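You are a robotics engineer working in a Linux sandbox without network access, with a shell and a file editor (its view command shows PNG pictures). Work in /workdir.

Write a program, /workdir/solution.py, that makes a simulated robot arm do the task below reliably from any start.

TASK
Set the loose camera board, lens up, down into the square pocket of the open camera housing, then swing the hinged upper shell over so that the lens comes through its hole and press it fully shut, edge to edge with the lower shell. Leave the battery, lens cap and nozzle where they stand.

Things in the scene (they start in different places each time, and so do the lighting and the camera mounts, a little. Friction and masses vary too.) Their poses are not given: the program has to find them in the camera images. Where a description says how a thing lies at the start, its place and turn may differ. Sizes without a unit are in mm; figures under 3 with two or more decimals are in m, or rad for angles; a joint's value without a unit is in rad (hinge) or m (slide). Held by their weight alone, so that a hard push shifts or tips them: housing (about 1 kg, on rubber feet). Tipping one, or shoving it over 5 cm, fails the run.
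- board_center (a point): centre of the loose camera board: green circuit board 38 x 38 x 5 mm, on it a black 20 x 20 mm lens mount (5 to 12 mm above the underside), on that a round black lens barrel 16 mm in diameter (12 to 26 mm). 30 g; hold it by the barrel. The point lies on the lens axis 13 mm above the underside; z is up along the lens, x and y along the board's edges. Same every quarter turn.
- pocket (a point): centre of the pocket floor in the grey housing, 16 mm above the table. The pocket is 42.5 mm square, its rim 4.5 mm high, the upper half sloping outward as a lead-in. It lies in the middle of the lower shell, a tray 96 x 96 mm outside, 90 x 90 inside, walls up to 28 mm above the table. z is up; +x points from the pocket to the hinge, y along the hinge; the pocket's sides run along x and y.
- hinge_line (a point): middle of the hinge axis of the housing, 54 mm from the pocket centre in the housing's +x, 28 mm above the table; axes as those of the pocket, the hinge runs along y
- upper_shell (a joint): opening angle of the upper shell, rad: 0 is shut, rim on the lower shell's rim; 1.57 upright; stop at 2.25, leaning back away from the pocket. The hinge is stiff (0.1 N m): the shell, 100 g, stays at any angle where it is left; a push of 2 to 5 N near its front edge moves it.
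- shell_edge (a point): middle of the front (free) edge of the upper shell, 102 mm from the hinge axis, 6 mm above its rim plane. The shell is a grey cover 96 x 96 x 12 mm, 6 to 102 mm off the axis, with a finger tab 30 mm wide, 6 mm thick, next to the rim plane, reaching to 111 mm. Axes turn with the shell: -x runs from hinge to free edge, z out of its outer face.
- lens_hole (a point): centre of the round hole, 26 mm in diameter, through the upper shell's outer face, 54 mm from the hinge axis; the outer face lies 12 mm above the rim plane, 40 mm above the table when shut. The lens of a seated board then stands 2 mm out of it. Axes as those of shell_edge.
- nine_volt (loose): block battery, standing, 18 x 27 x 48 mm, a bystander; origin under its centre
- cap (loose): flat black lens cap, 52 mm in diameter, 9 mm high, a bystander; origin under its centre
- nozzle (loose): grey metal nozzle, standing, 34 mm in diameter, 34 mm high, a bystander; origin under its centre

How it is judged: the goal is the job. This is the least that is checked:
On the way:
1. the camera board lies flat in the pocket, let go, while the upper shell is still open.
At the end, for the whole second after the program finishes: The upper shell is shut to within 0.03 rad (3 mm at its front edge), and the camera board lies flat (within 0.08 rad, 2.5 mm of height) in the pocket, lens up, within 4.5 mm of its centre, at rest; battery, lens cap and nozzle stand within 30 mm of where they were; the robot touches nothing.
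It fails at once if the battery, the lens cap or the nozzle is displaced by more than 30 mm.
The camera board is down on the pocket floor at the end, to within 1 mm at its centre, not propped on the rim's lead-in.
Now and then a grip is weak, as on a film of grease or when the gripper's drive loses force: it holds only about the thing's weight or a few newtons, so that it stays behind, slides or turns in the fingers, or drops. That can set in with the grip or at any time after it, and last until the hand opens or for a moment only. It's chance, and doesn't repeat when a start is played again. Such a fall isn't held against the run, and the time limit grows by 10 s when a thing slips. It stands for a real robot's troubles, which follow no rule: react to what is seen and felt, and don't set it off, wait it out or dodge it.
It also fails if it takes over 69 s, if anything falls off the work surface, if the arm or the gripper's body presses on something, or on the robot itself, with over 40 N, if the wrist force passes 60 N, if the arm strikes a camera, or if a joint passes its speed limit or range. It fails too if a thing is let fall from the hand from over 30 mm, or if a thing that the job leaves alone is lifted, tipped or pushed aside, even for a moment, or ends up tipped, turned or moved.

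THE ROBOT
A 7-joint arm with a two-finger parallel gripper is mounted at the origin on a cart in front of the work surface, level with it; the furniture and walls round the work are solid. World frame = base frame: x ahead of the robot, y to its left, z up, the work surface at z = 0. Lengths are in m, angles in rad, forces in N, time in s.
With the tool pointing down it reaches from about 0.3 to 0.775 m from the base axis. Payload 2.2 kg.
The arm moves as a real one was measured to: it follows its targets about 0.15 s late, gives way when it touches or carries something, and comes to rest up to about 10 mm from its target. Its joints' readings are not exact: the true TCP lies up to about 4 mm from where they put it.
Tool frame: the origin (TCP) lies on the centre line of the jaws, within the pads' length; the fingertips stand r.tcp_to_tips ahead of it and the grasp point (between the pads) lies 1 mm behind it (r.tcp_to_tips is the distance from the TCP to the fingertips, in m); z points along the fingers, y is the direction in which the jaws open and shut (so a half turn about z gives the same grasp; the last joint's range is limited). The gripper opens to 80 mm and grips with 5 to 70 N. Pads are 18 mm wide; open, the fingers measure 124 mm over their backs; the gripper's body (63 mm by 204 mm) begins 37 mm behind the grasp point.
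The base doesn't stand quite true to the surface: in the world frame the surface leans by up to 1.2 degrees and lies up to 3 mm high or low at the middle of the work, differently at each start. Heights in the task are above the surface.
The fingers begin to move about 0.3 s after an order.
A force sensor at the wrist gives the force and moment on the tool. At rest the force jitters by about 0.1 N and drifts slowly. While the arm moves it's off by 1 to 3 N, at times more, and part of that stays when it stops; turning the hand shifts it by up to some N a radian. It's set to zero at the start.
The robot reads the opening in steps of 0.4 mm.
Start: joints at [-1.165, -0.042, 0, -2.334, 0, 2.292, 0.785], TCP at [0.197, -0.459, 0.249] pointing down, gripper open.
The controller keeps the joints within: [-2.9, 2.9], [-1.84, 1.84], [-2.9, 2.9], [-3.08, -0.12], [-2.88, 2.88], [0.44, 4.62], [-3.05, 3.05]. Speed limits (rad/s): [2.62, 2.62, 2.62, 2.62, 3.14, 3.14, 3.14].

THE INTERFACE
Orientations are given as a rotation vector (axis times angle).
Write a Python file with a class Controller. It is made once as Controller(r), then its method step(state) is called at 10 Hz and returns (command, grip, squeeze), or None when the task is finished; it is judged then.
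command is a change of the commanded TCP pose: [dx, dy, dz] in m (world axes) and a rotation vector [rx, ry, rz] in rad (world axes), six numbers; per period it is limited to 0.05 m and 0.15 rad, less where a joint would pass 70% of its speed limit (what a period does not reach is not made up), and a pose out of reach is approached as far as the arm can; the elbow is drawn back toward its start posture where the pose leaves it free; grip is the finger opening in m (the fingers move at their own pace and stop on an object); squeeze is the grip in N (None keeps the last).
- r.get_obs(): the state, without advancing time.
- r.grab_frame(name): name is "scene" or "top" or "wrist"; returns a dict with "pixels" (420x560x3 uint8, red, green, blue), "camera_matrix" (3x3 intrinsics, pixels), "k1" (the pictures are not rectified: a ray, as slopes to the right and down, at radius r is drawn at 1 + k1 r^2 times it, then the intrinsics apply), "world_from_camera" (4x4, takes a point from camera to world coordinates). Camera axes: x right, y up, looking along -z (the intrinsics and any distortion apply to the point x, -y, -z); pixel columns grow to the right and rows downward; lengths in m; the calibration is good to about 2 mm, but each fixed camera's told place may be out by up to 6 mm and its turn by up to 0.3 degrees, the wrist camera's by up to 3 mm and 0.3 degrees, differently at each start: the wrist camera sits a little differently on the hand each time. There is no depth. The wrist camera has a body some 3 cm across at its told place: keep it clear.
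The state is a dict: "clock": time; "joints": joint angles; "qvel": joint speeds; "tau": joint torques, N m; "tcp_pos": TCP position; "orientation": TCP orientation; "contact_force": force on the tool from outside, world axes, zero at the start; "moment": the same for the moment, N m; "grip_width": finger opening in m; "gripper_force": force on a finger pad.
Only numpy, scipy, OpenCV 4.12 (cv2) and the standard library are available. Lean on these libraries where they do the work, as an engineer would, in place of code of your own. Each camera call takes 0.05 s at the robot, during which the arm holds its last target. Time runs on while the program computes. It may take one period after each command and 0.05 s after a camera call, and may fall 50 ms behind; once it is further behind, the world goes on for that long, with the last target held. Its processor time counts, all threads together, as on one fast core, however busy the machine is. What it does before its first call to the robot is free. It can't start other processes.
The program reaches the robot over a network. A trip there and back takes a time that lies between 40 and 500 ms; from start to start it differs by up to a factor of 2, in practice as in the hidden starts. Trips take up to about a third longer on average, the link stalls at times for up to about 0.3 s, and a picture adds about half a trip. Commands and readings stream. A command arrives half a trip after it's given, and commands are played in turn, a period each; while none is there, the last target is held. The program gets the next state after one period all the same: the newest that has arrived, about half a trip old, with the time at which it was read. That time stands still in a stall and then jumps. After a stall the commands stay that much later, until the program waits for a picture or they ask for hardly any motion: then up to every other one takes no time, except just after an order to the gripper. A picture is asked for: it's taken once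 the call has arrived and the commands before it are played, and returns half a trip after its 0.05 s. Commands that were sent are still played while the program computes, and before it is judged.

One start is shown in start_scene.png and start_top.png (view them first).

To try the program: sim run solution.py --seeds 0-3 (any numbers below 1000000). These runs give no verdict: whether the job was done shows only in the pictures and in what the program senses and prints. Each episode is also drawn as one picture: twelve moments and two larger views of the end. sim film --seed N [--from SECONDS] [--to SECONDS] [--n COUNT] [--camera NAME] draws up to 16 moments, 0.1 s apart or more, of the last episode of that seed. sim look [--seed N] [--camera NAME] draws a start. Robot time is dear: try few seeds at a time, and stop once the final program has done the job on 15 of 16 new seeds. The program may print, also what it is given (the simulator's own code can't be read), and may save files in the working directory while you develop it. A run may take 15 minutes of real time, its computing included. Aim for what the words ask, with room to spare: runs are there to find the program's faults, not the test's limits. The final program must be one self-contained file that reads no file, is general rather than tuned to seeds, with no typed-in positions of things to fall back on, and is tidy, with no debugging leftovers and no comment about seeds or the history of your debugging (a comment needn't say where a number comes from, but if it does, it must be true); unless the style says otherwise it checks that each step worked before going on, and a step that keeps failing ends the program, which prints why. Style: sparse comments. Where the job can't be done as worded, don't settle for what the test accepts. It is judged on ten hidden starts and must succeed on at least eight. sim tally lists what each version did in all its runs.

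View /workdir/start_scene.png

View /workdir/start_top.png

```bash
cd /workdir; ls -la; sim --help; sim run --help; sim look --help; sim film --help; nproc; python3 -V
```

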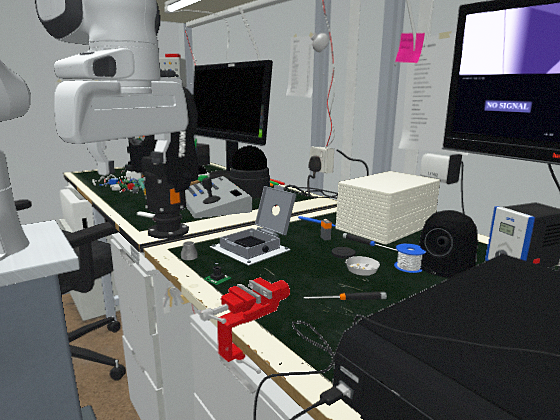

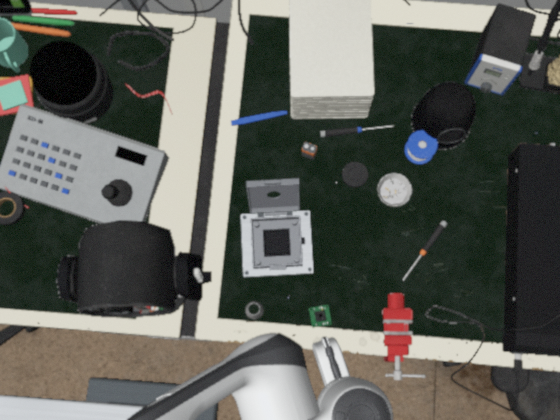

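```text
total 836
drwxr-xr-x  3 agent agent   4096 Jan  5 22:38 .
drwxr-xr-x 23 root  root    4096 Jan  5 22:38 ..
drwxr-xr-x  2 agent agent   4096 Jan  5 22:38 pics
-rw-r--r--  1 agent agent 453513 Jan  1  1970 start_scene.png
-rw-r--r--  1 agent agent 385262 Jan  1  1970 start_top.png
usage: sim [-h] {run,look,film,tally} ...

positional arguments:
  {run,look,film,tally}

options:
  -h, --help            show this help message and exit
usage: sim run [-h] [--seeds SEEDS] [--film] program

positional arguments:
  program

options:
  -h, --help     show this help message and exit
  --seeds SEEDS
  --film
usage: sim look [-h] [--seed SEED] [--camera CAMERA]

options:
  -h, --help       show this help message and exit
  --seed SEED
  --camera CAMERA
usage: sim film [-h] [--seed SEED] [--from START] [--to STOP] [--n N]
                [--camera CAMERA]

options:
  -h, --help       show this help message and exit
  --seed SEED
  --from START
  --to STOP
  --n N
  --camera CAMERA
4
Python 3.13.15
```

```bash
cd /workdir; for s in 0 1 2 3 4 5 6 7; do sim look --seed $s --camera top; done; sim look --seed 0 --camera wrist; ls pics; sim tally
```

```text
picture: /workdir/pics/look_1.png
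picture: /workdir/pics/look_2.png
picture: /workdir/pics/look_3.png
picture: /workdir/pics/look_4.png
picture: /workdir/pics/look_5.png
picture: /workdir/pics/look_6.png
picture: /workdir/pics/look_7.png
picture: /workdir/pics/look_8.png
picture: /workdir/pics/look_9.png
look_1.png
look_2.png
look_3.png
look_4.png
look_5.png
look_6.png
look_7.png
look_8.png
look_9.png
no runs yet
```

```bash
cd /workdir; python3 -c "
import cv2,numpy as np
I=[cv2.imread(f'pics/look_{i}.png') for i in range(1,10)]
print([i.shape for i in I])
cv2.imwrite('m.png',np.vstack([np.hstack(I[i*3:i*3+3]) for i in range(3)]))"
```

View /workdir/m.png

```text
[(420, 560, 3), (420, 560, 3), (420, 560, 3), (420, 560, 3), (420, 560, 3), (420, 560, 3), (420, 560, 3), (420, 560, 3), (420, 560, 3)]
```

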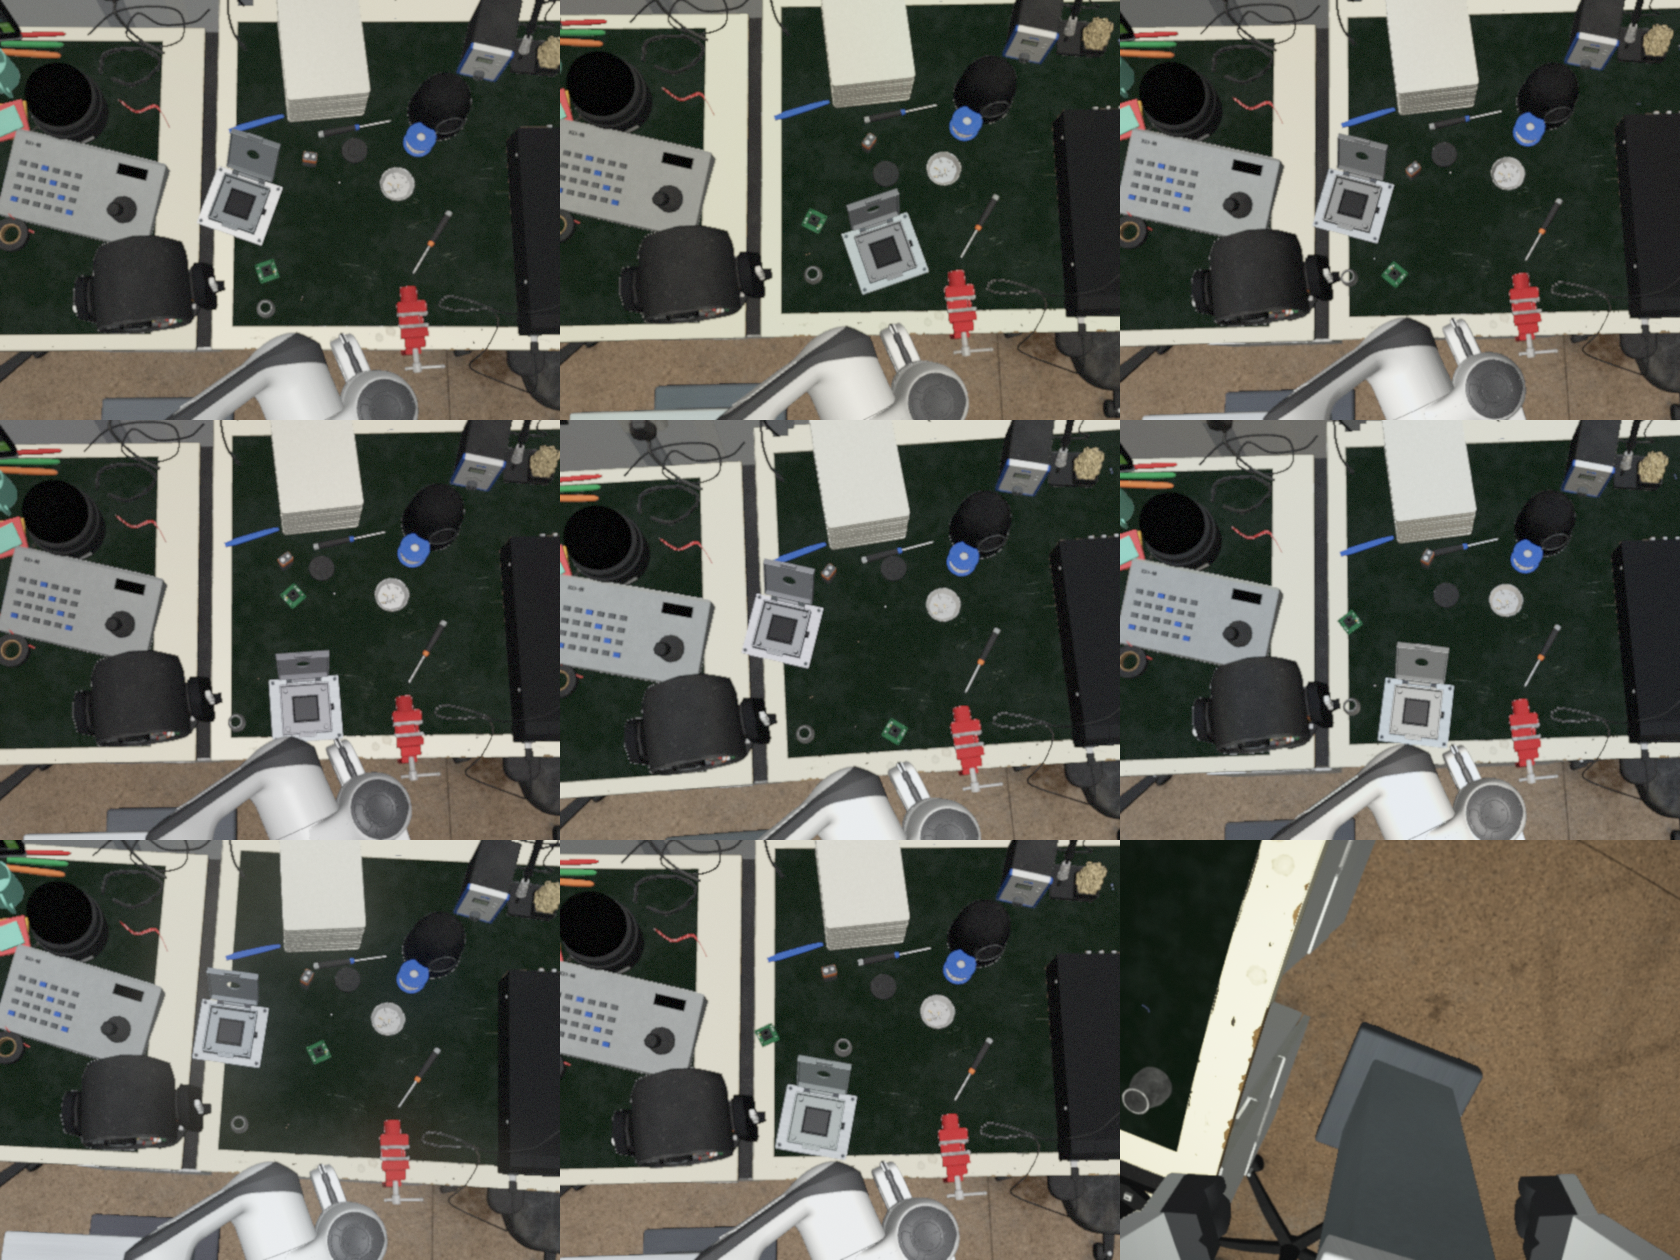

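```bash
cd /workdir; mkdir -p d; cat > probe0.py <<'E'
import numpy as np, pickle, time, os
np.set_printoptions(precision=4,suppress=True)
class Controller:
    def __init__(s,r):
        s.r=r; print(r.tcp_to_tips, [a for a in dir(r) if not a.startswith('_')])
    def step(s,st):
        print(st)
        D={}
        for n in ('top','scene','wrist'):
            f=s.r.grab_frame(n); D[n]=f
            print(n,f['camera_matrix'],f['k1'],f['world_from_camera'],list(f), s.r.get_obs()['clock'])
        D['st']=st
        pickle.dump(D,open('/workdir/d/p0_%d.pkl'%len(os.listdir('/workdir/d')),'wb'))
        return None
E
time sim run probe0.py --seeds 0; ls d pics
```

```text
seed 0: ran (2.15 s)
  peaks (forces smoothed over 0.04 s; joint_speed as a share of its limit): {'wrist_N': 0.05, 'joint_speed': 0.0}
  printed:
    0.008 ['Unreachable', 'get_obs', 'grab_frame', 'tcp_to_tips']
    {'clock': 0.0, 'joints': array([-1.1651, -0.0426,  0.0001, -2.3372, -0.    ,  2.2922,  0.7854]), 'qvel': array([-0.0033, -0.0017, -0.0028,  0.    ,  0.0015,  0.0055,  0.0006]), 'tau': array([ -0.1139, -26.7528,  -0.1507,  21.4561,   0.4788,   2.4776,
             0.0402]), 'tcp_pos': array([ 0.1969, -0.4583,  0.2483]), 'orientation': array([-2.6224,  1.7275,  0.0032]), 'contact_force': array([0., 0., 0.]), 'moment': array([-0.0016, -0.001 , -0.0024]), 'gripper_force': 0.0, 'grip_width': 0.080514}
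    top [[714.294    0.     294.3989]
     [  0.     714.294  213.6301]
     [  0.       0.       1.    ]] 0.05752576991543278 [[-0.0043  0.9774 -0.2115  0.2471]
     [-0.9999 -0.0063 -0.0089 -0.3611]
     [-0.01    0.2115  0.9773  1.3873]
     [ 0.      0.      0.      1.    ]] ['pixels', 'camera_matrix', 'k1', 'world_from_camera'] 0.2
    scene [[401.2114   0.     272.5652]
     [  0.     401.2114 210.6385]
     [  0.       0.       1.    ]] -0.040988091783075054 [[ 0.8112  0.1704 -0.5595  0.0321]
     [-0.5836  0.1731 -0.7934 -1.0441]
     [-0.0383  0.97    0.2399  0.3038]
     [ 0.      0.      0.      1.    ]] ['pixels', 'camera_matrix', 'k1', 'world_from_camera'] 0.475
    wrist [[429.0497   0.     280.6605]
     [  0.     429.0497 199.3029]
     [  0.       0.       1.    ]] -0.12968759653017403 [[-0.9188  0.3667  0.1462  0.2197]
     [-0.3948 -0.8539 -0.3392 -0.5353]
     [ 0.0004 -0.3694  0.9293  0.3317]
     [ 0.      0.      0.      1.    ]] ['pixels', 'camera_matrix', 'k1', 'world_from_camera'] 0.775
1 run
d:
p0_0.pkl

pics:
look_1.png
look_2.png
look_3.png
look_4.png
look_5.png
look_6.png
look_7.png
look_8.png
look_9.png

real	0m4.781s
user	0m0.048s
sys	0m0.010s
```

```bash
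cd /workdir; cat > u.py <<'E'
import numpy as np, cv2, pickle
from scipy.spatial.transform import Rotation as Ro
np.set_printoptions(precision=4,suppress=True,linewidth=160)
def proj(f,P):
    T=f['world_from_camera'];K=f['camera_matrix']
    q=(np.asarray(P,float)-T[:3,3])@T[:3,:3]
    s=np.stack([q[...,0],-q[...,1]],-1)/-q[...,2:]
    s=s*(1+f['k1']*(s**2).sum(-1,keepdims=True))
    return s*[K[0,0],K[1,1]]+K[:2,2]
def ray(f,uv):
    T=f['world_from_camera'];K=f['camera_matrix']
    d=(np.asarray(uv,float)-K[:2,2])/K[0,0]; s=d
    for _ in range(10): s=d/(1+f['k1']*(s**2).sum(-1,keepdims=True))
    return np.stack([s[...,0],-s[...,1],-np.ones(s.shape[:-1])],-1)@T[:3,:3].T
def back(f,uv,z):
    o=f['world_from_camera'][:3,3];d=ray(f,uv)
    return o+d*((z-o[2])/d[...,2:])
def tri(f,a,g,b):
    o1=f['world_from_camera'][:3,3];o2=g['world_from_camera'][:3,3];d1=ray(f,a);d2=ray(g,b)
    t=np.linalg.lstsq(np.c_[d1,-d2],o2-o1,rcond=None)[0]
    return o1+d1*t[0],o2+d2*t[1]
E
python3 -c "
from u import *
D=pickle.load(open('d/p0_0.pkl','rb'))
st=D['st'];R=Ro.from_rotvec(st['orientation']).as_matrix();T=D['wrist']['world_from_camera']
print(R);print(R.T@(T[:3,3]-st['tcp_pos']),R.T@T[:3,:3])
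for n in ('top','scene'):
  f=D[n];im=cv2.resize(f['pixels'][...,::-1],None,fx=3,fy=3,interpolation=cv2.INTER_CUBIC)
  im=(255*(im/255.)**.7).astype(np.uint8)
  for x in np.arange(.2,.91,.1):
    for y in np.arange(-.8,.21,.1):
      p=(proj(f,[x,y,0])*3+1).astype(int)
      if abs(p).max()>3000: continue
      cv2.circle(im,tuple(p),3,(0,255,255),-1);cv2.putText(im,'%.1f,%.1f'%(x,y),tuple(p),0,.4,(0,255,255))
  cv2.imwrite(n+'.png',im)
"
```

View /workdir/top.png

View /workdir/scene.png

```text
[[ 0.3947 -0.9188 -0.001 ]
 [-0.9188 -0.3947  0.0022]
 [-0.0024  0.     -1.    ]]
[ 0.0795  0.0094 -0.0836] [[ 0.      0.9302  0.3671]
 [ 1.      0.0001 -0.0004]
 [-0.0004  0.3671 -0.9302]]
```

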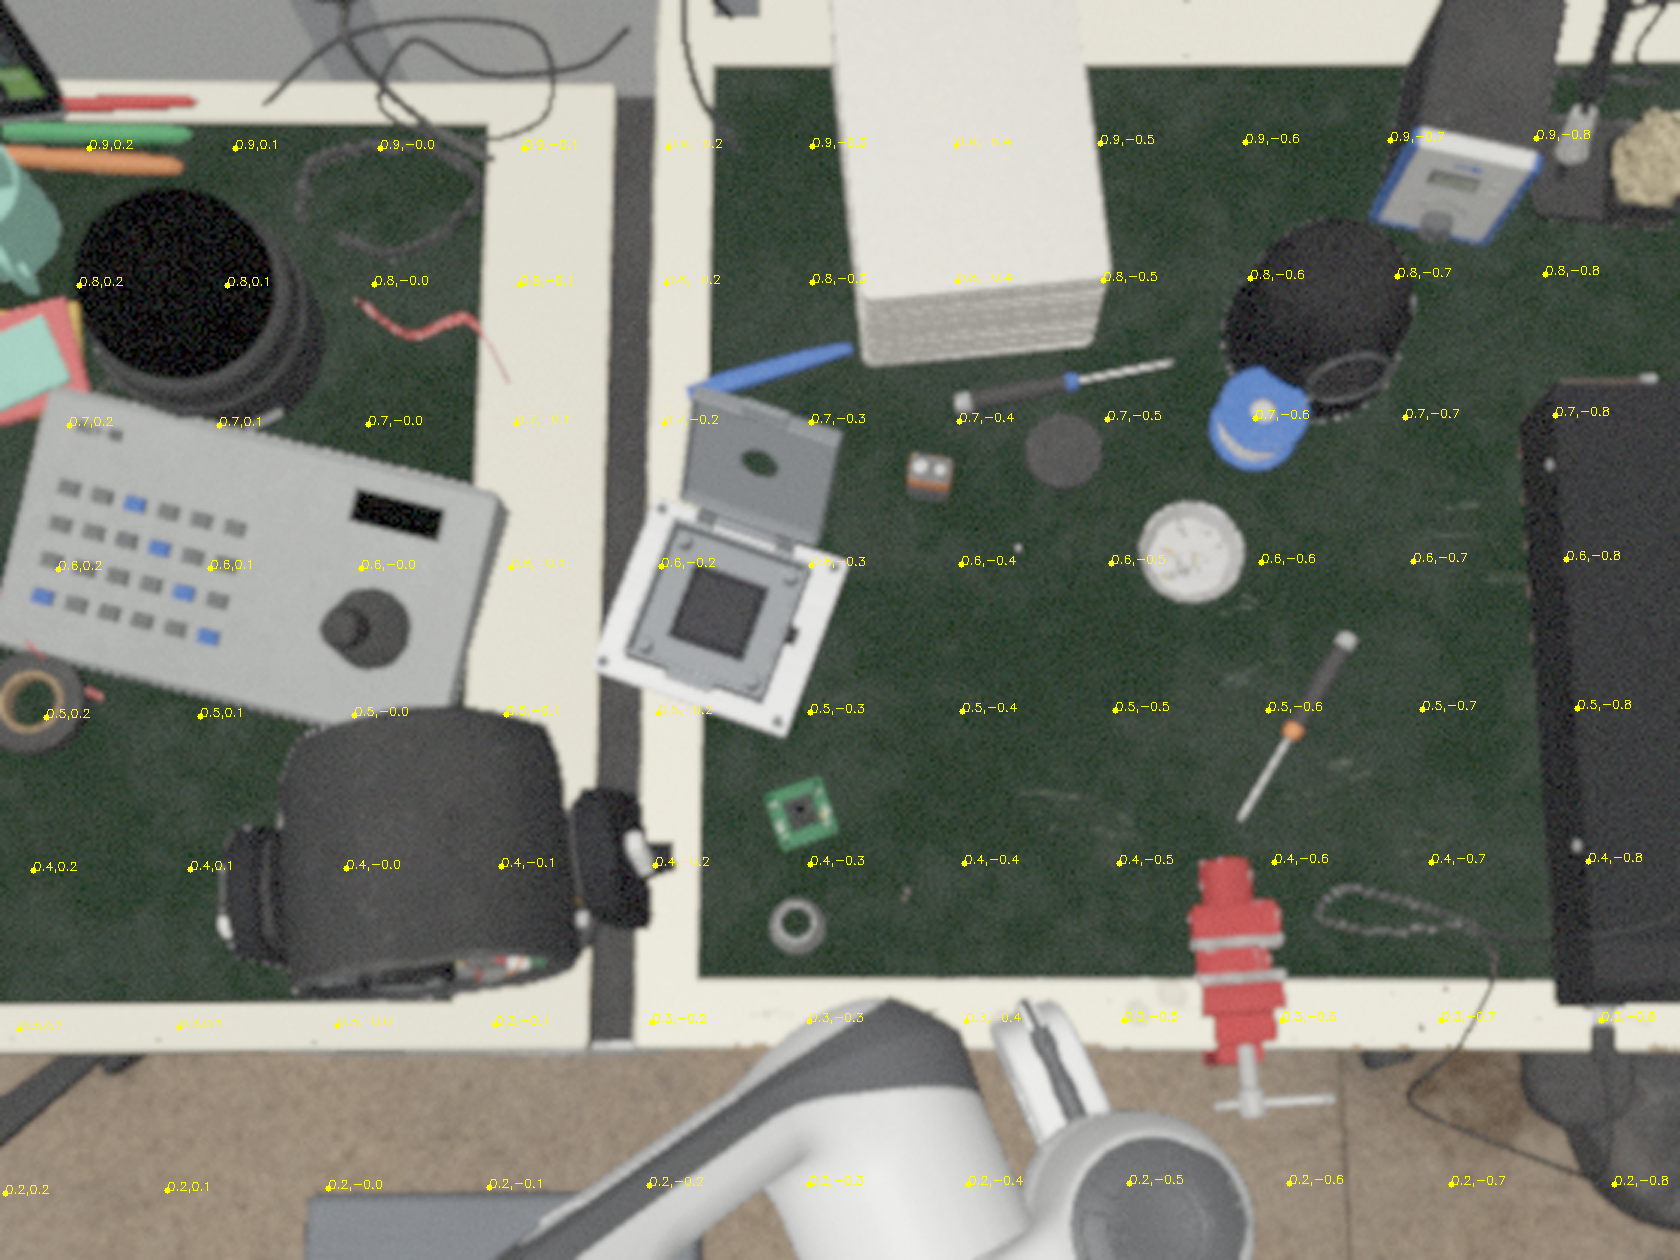

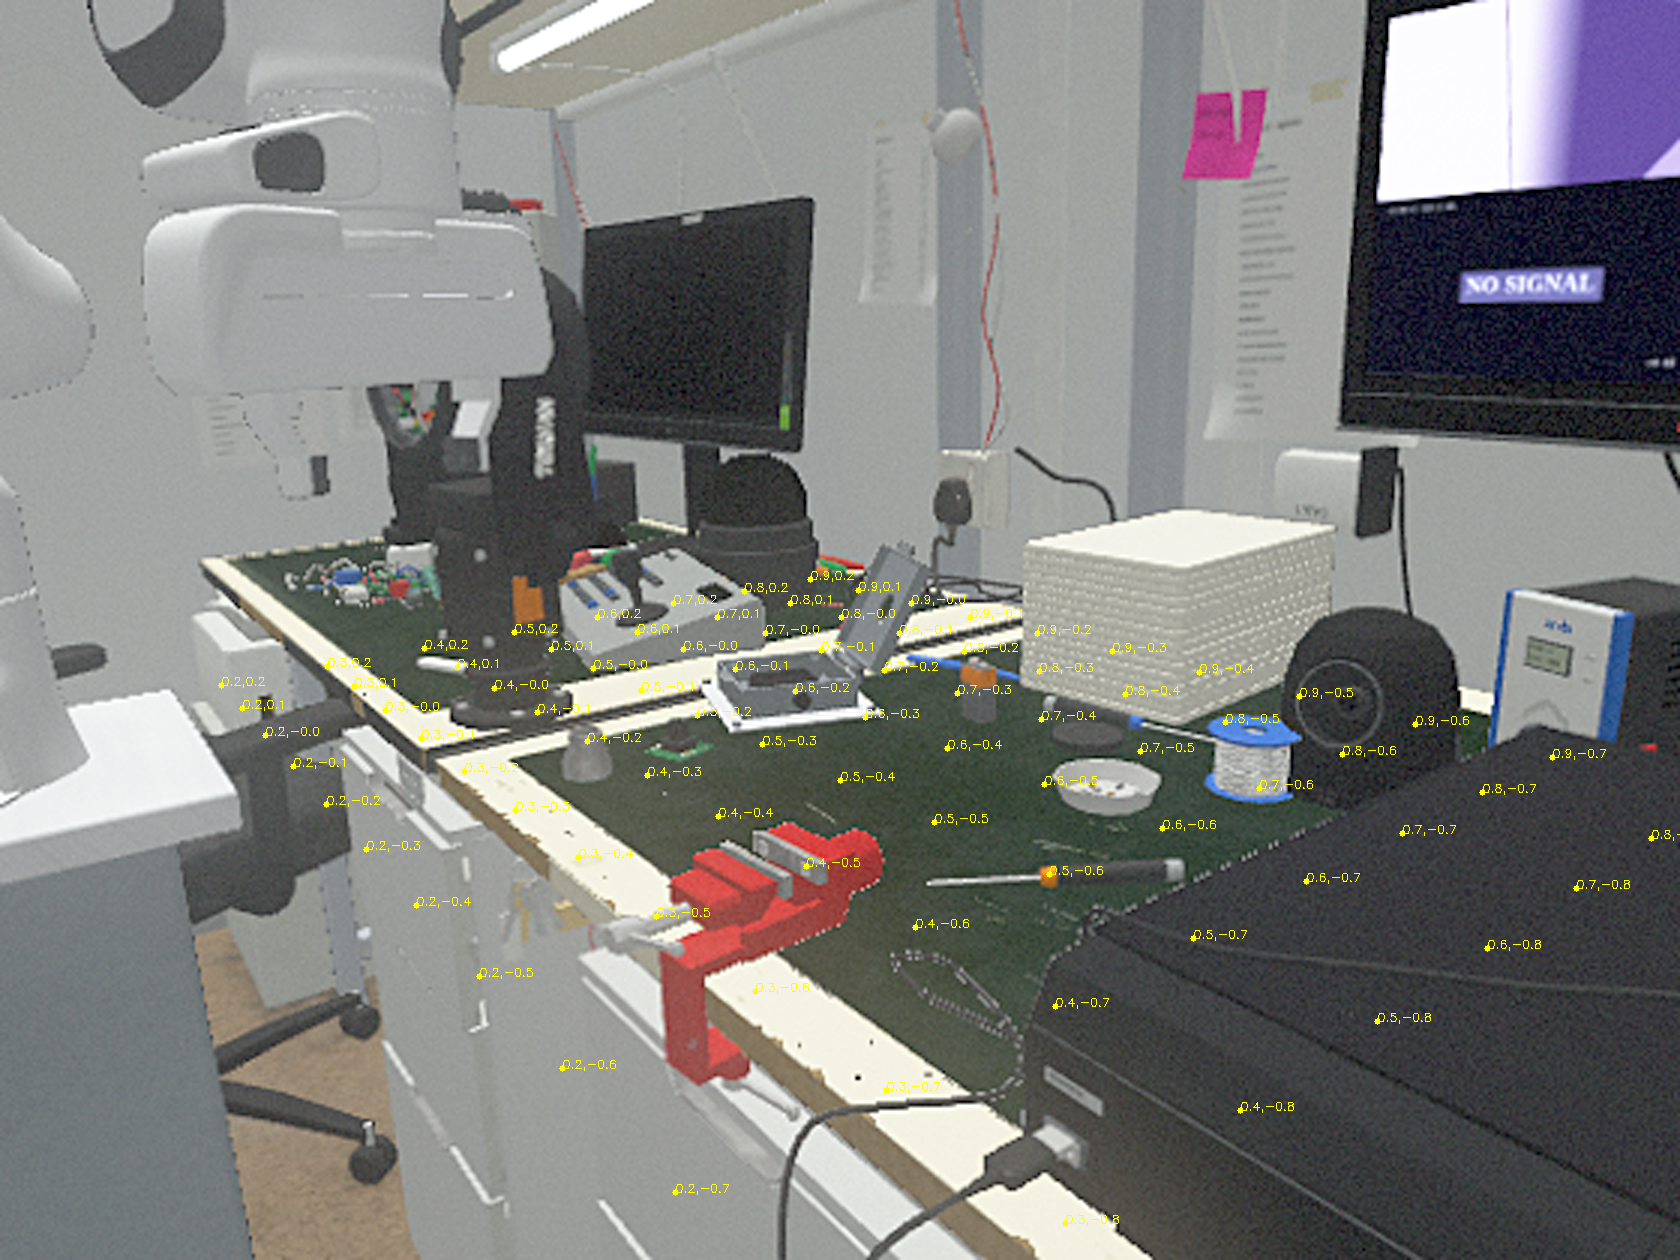

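```bash
cd /workdir; mkdir -p looks; for s in $(seq 0 59); do p=$(sim look --seed $s --camera top | awk '{print $2}'); mv $p looks/top_$s.png; done; python3 -c "
import cv2,numpy as np
I=[]
for i in range(60):
  a=cv2.imread(f'looks/top_{i}.png')[100:360,160:420].copy(); cv2.putText(a,str(i),(3,15),0,.55,(0,0,255),2); I.append(a)
for k in range(2):
  cv2.imwrite(f'm{k}.png',np.vstack([np.hstack(I[k*30+i*6:k*30+i*6+6]) for i in range(5)]))"
```

View /workdir/m0.png

View /workdir/m1.png

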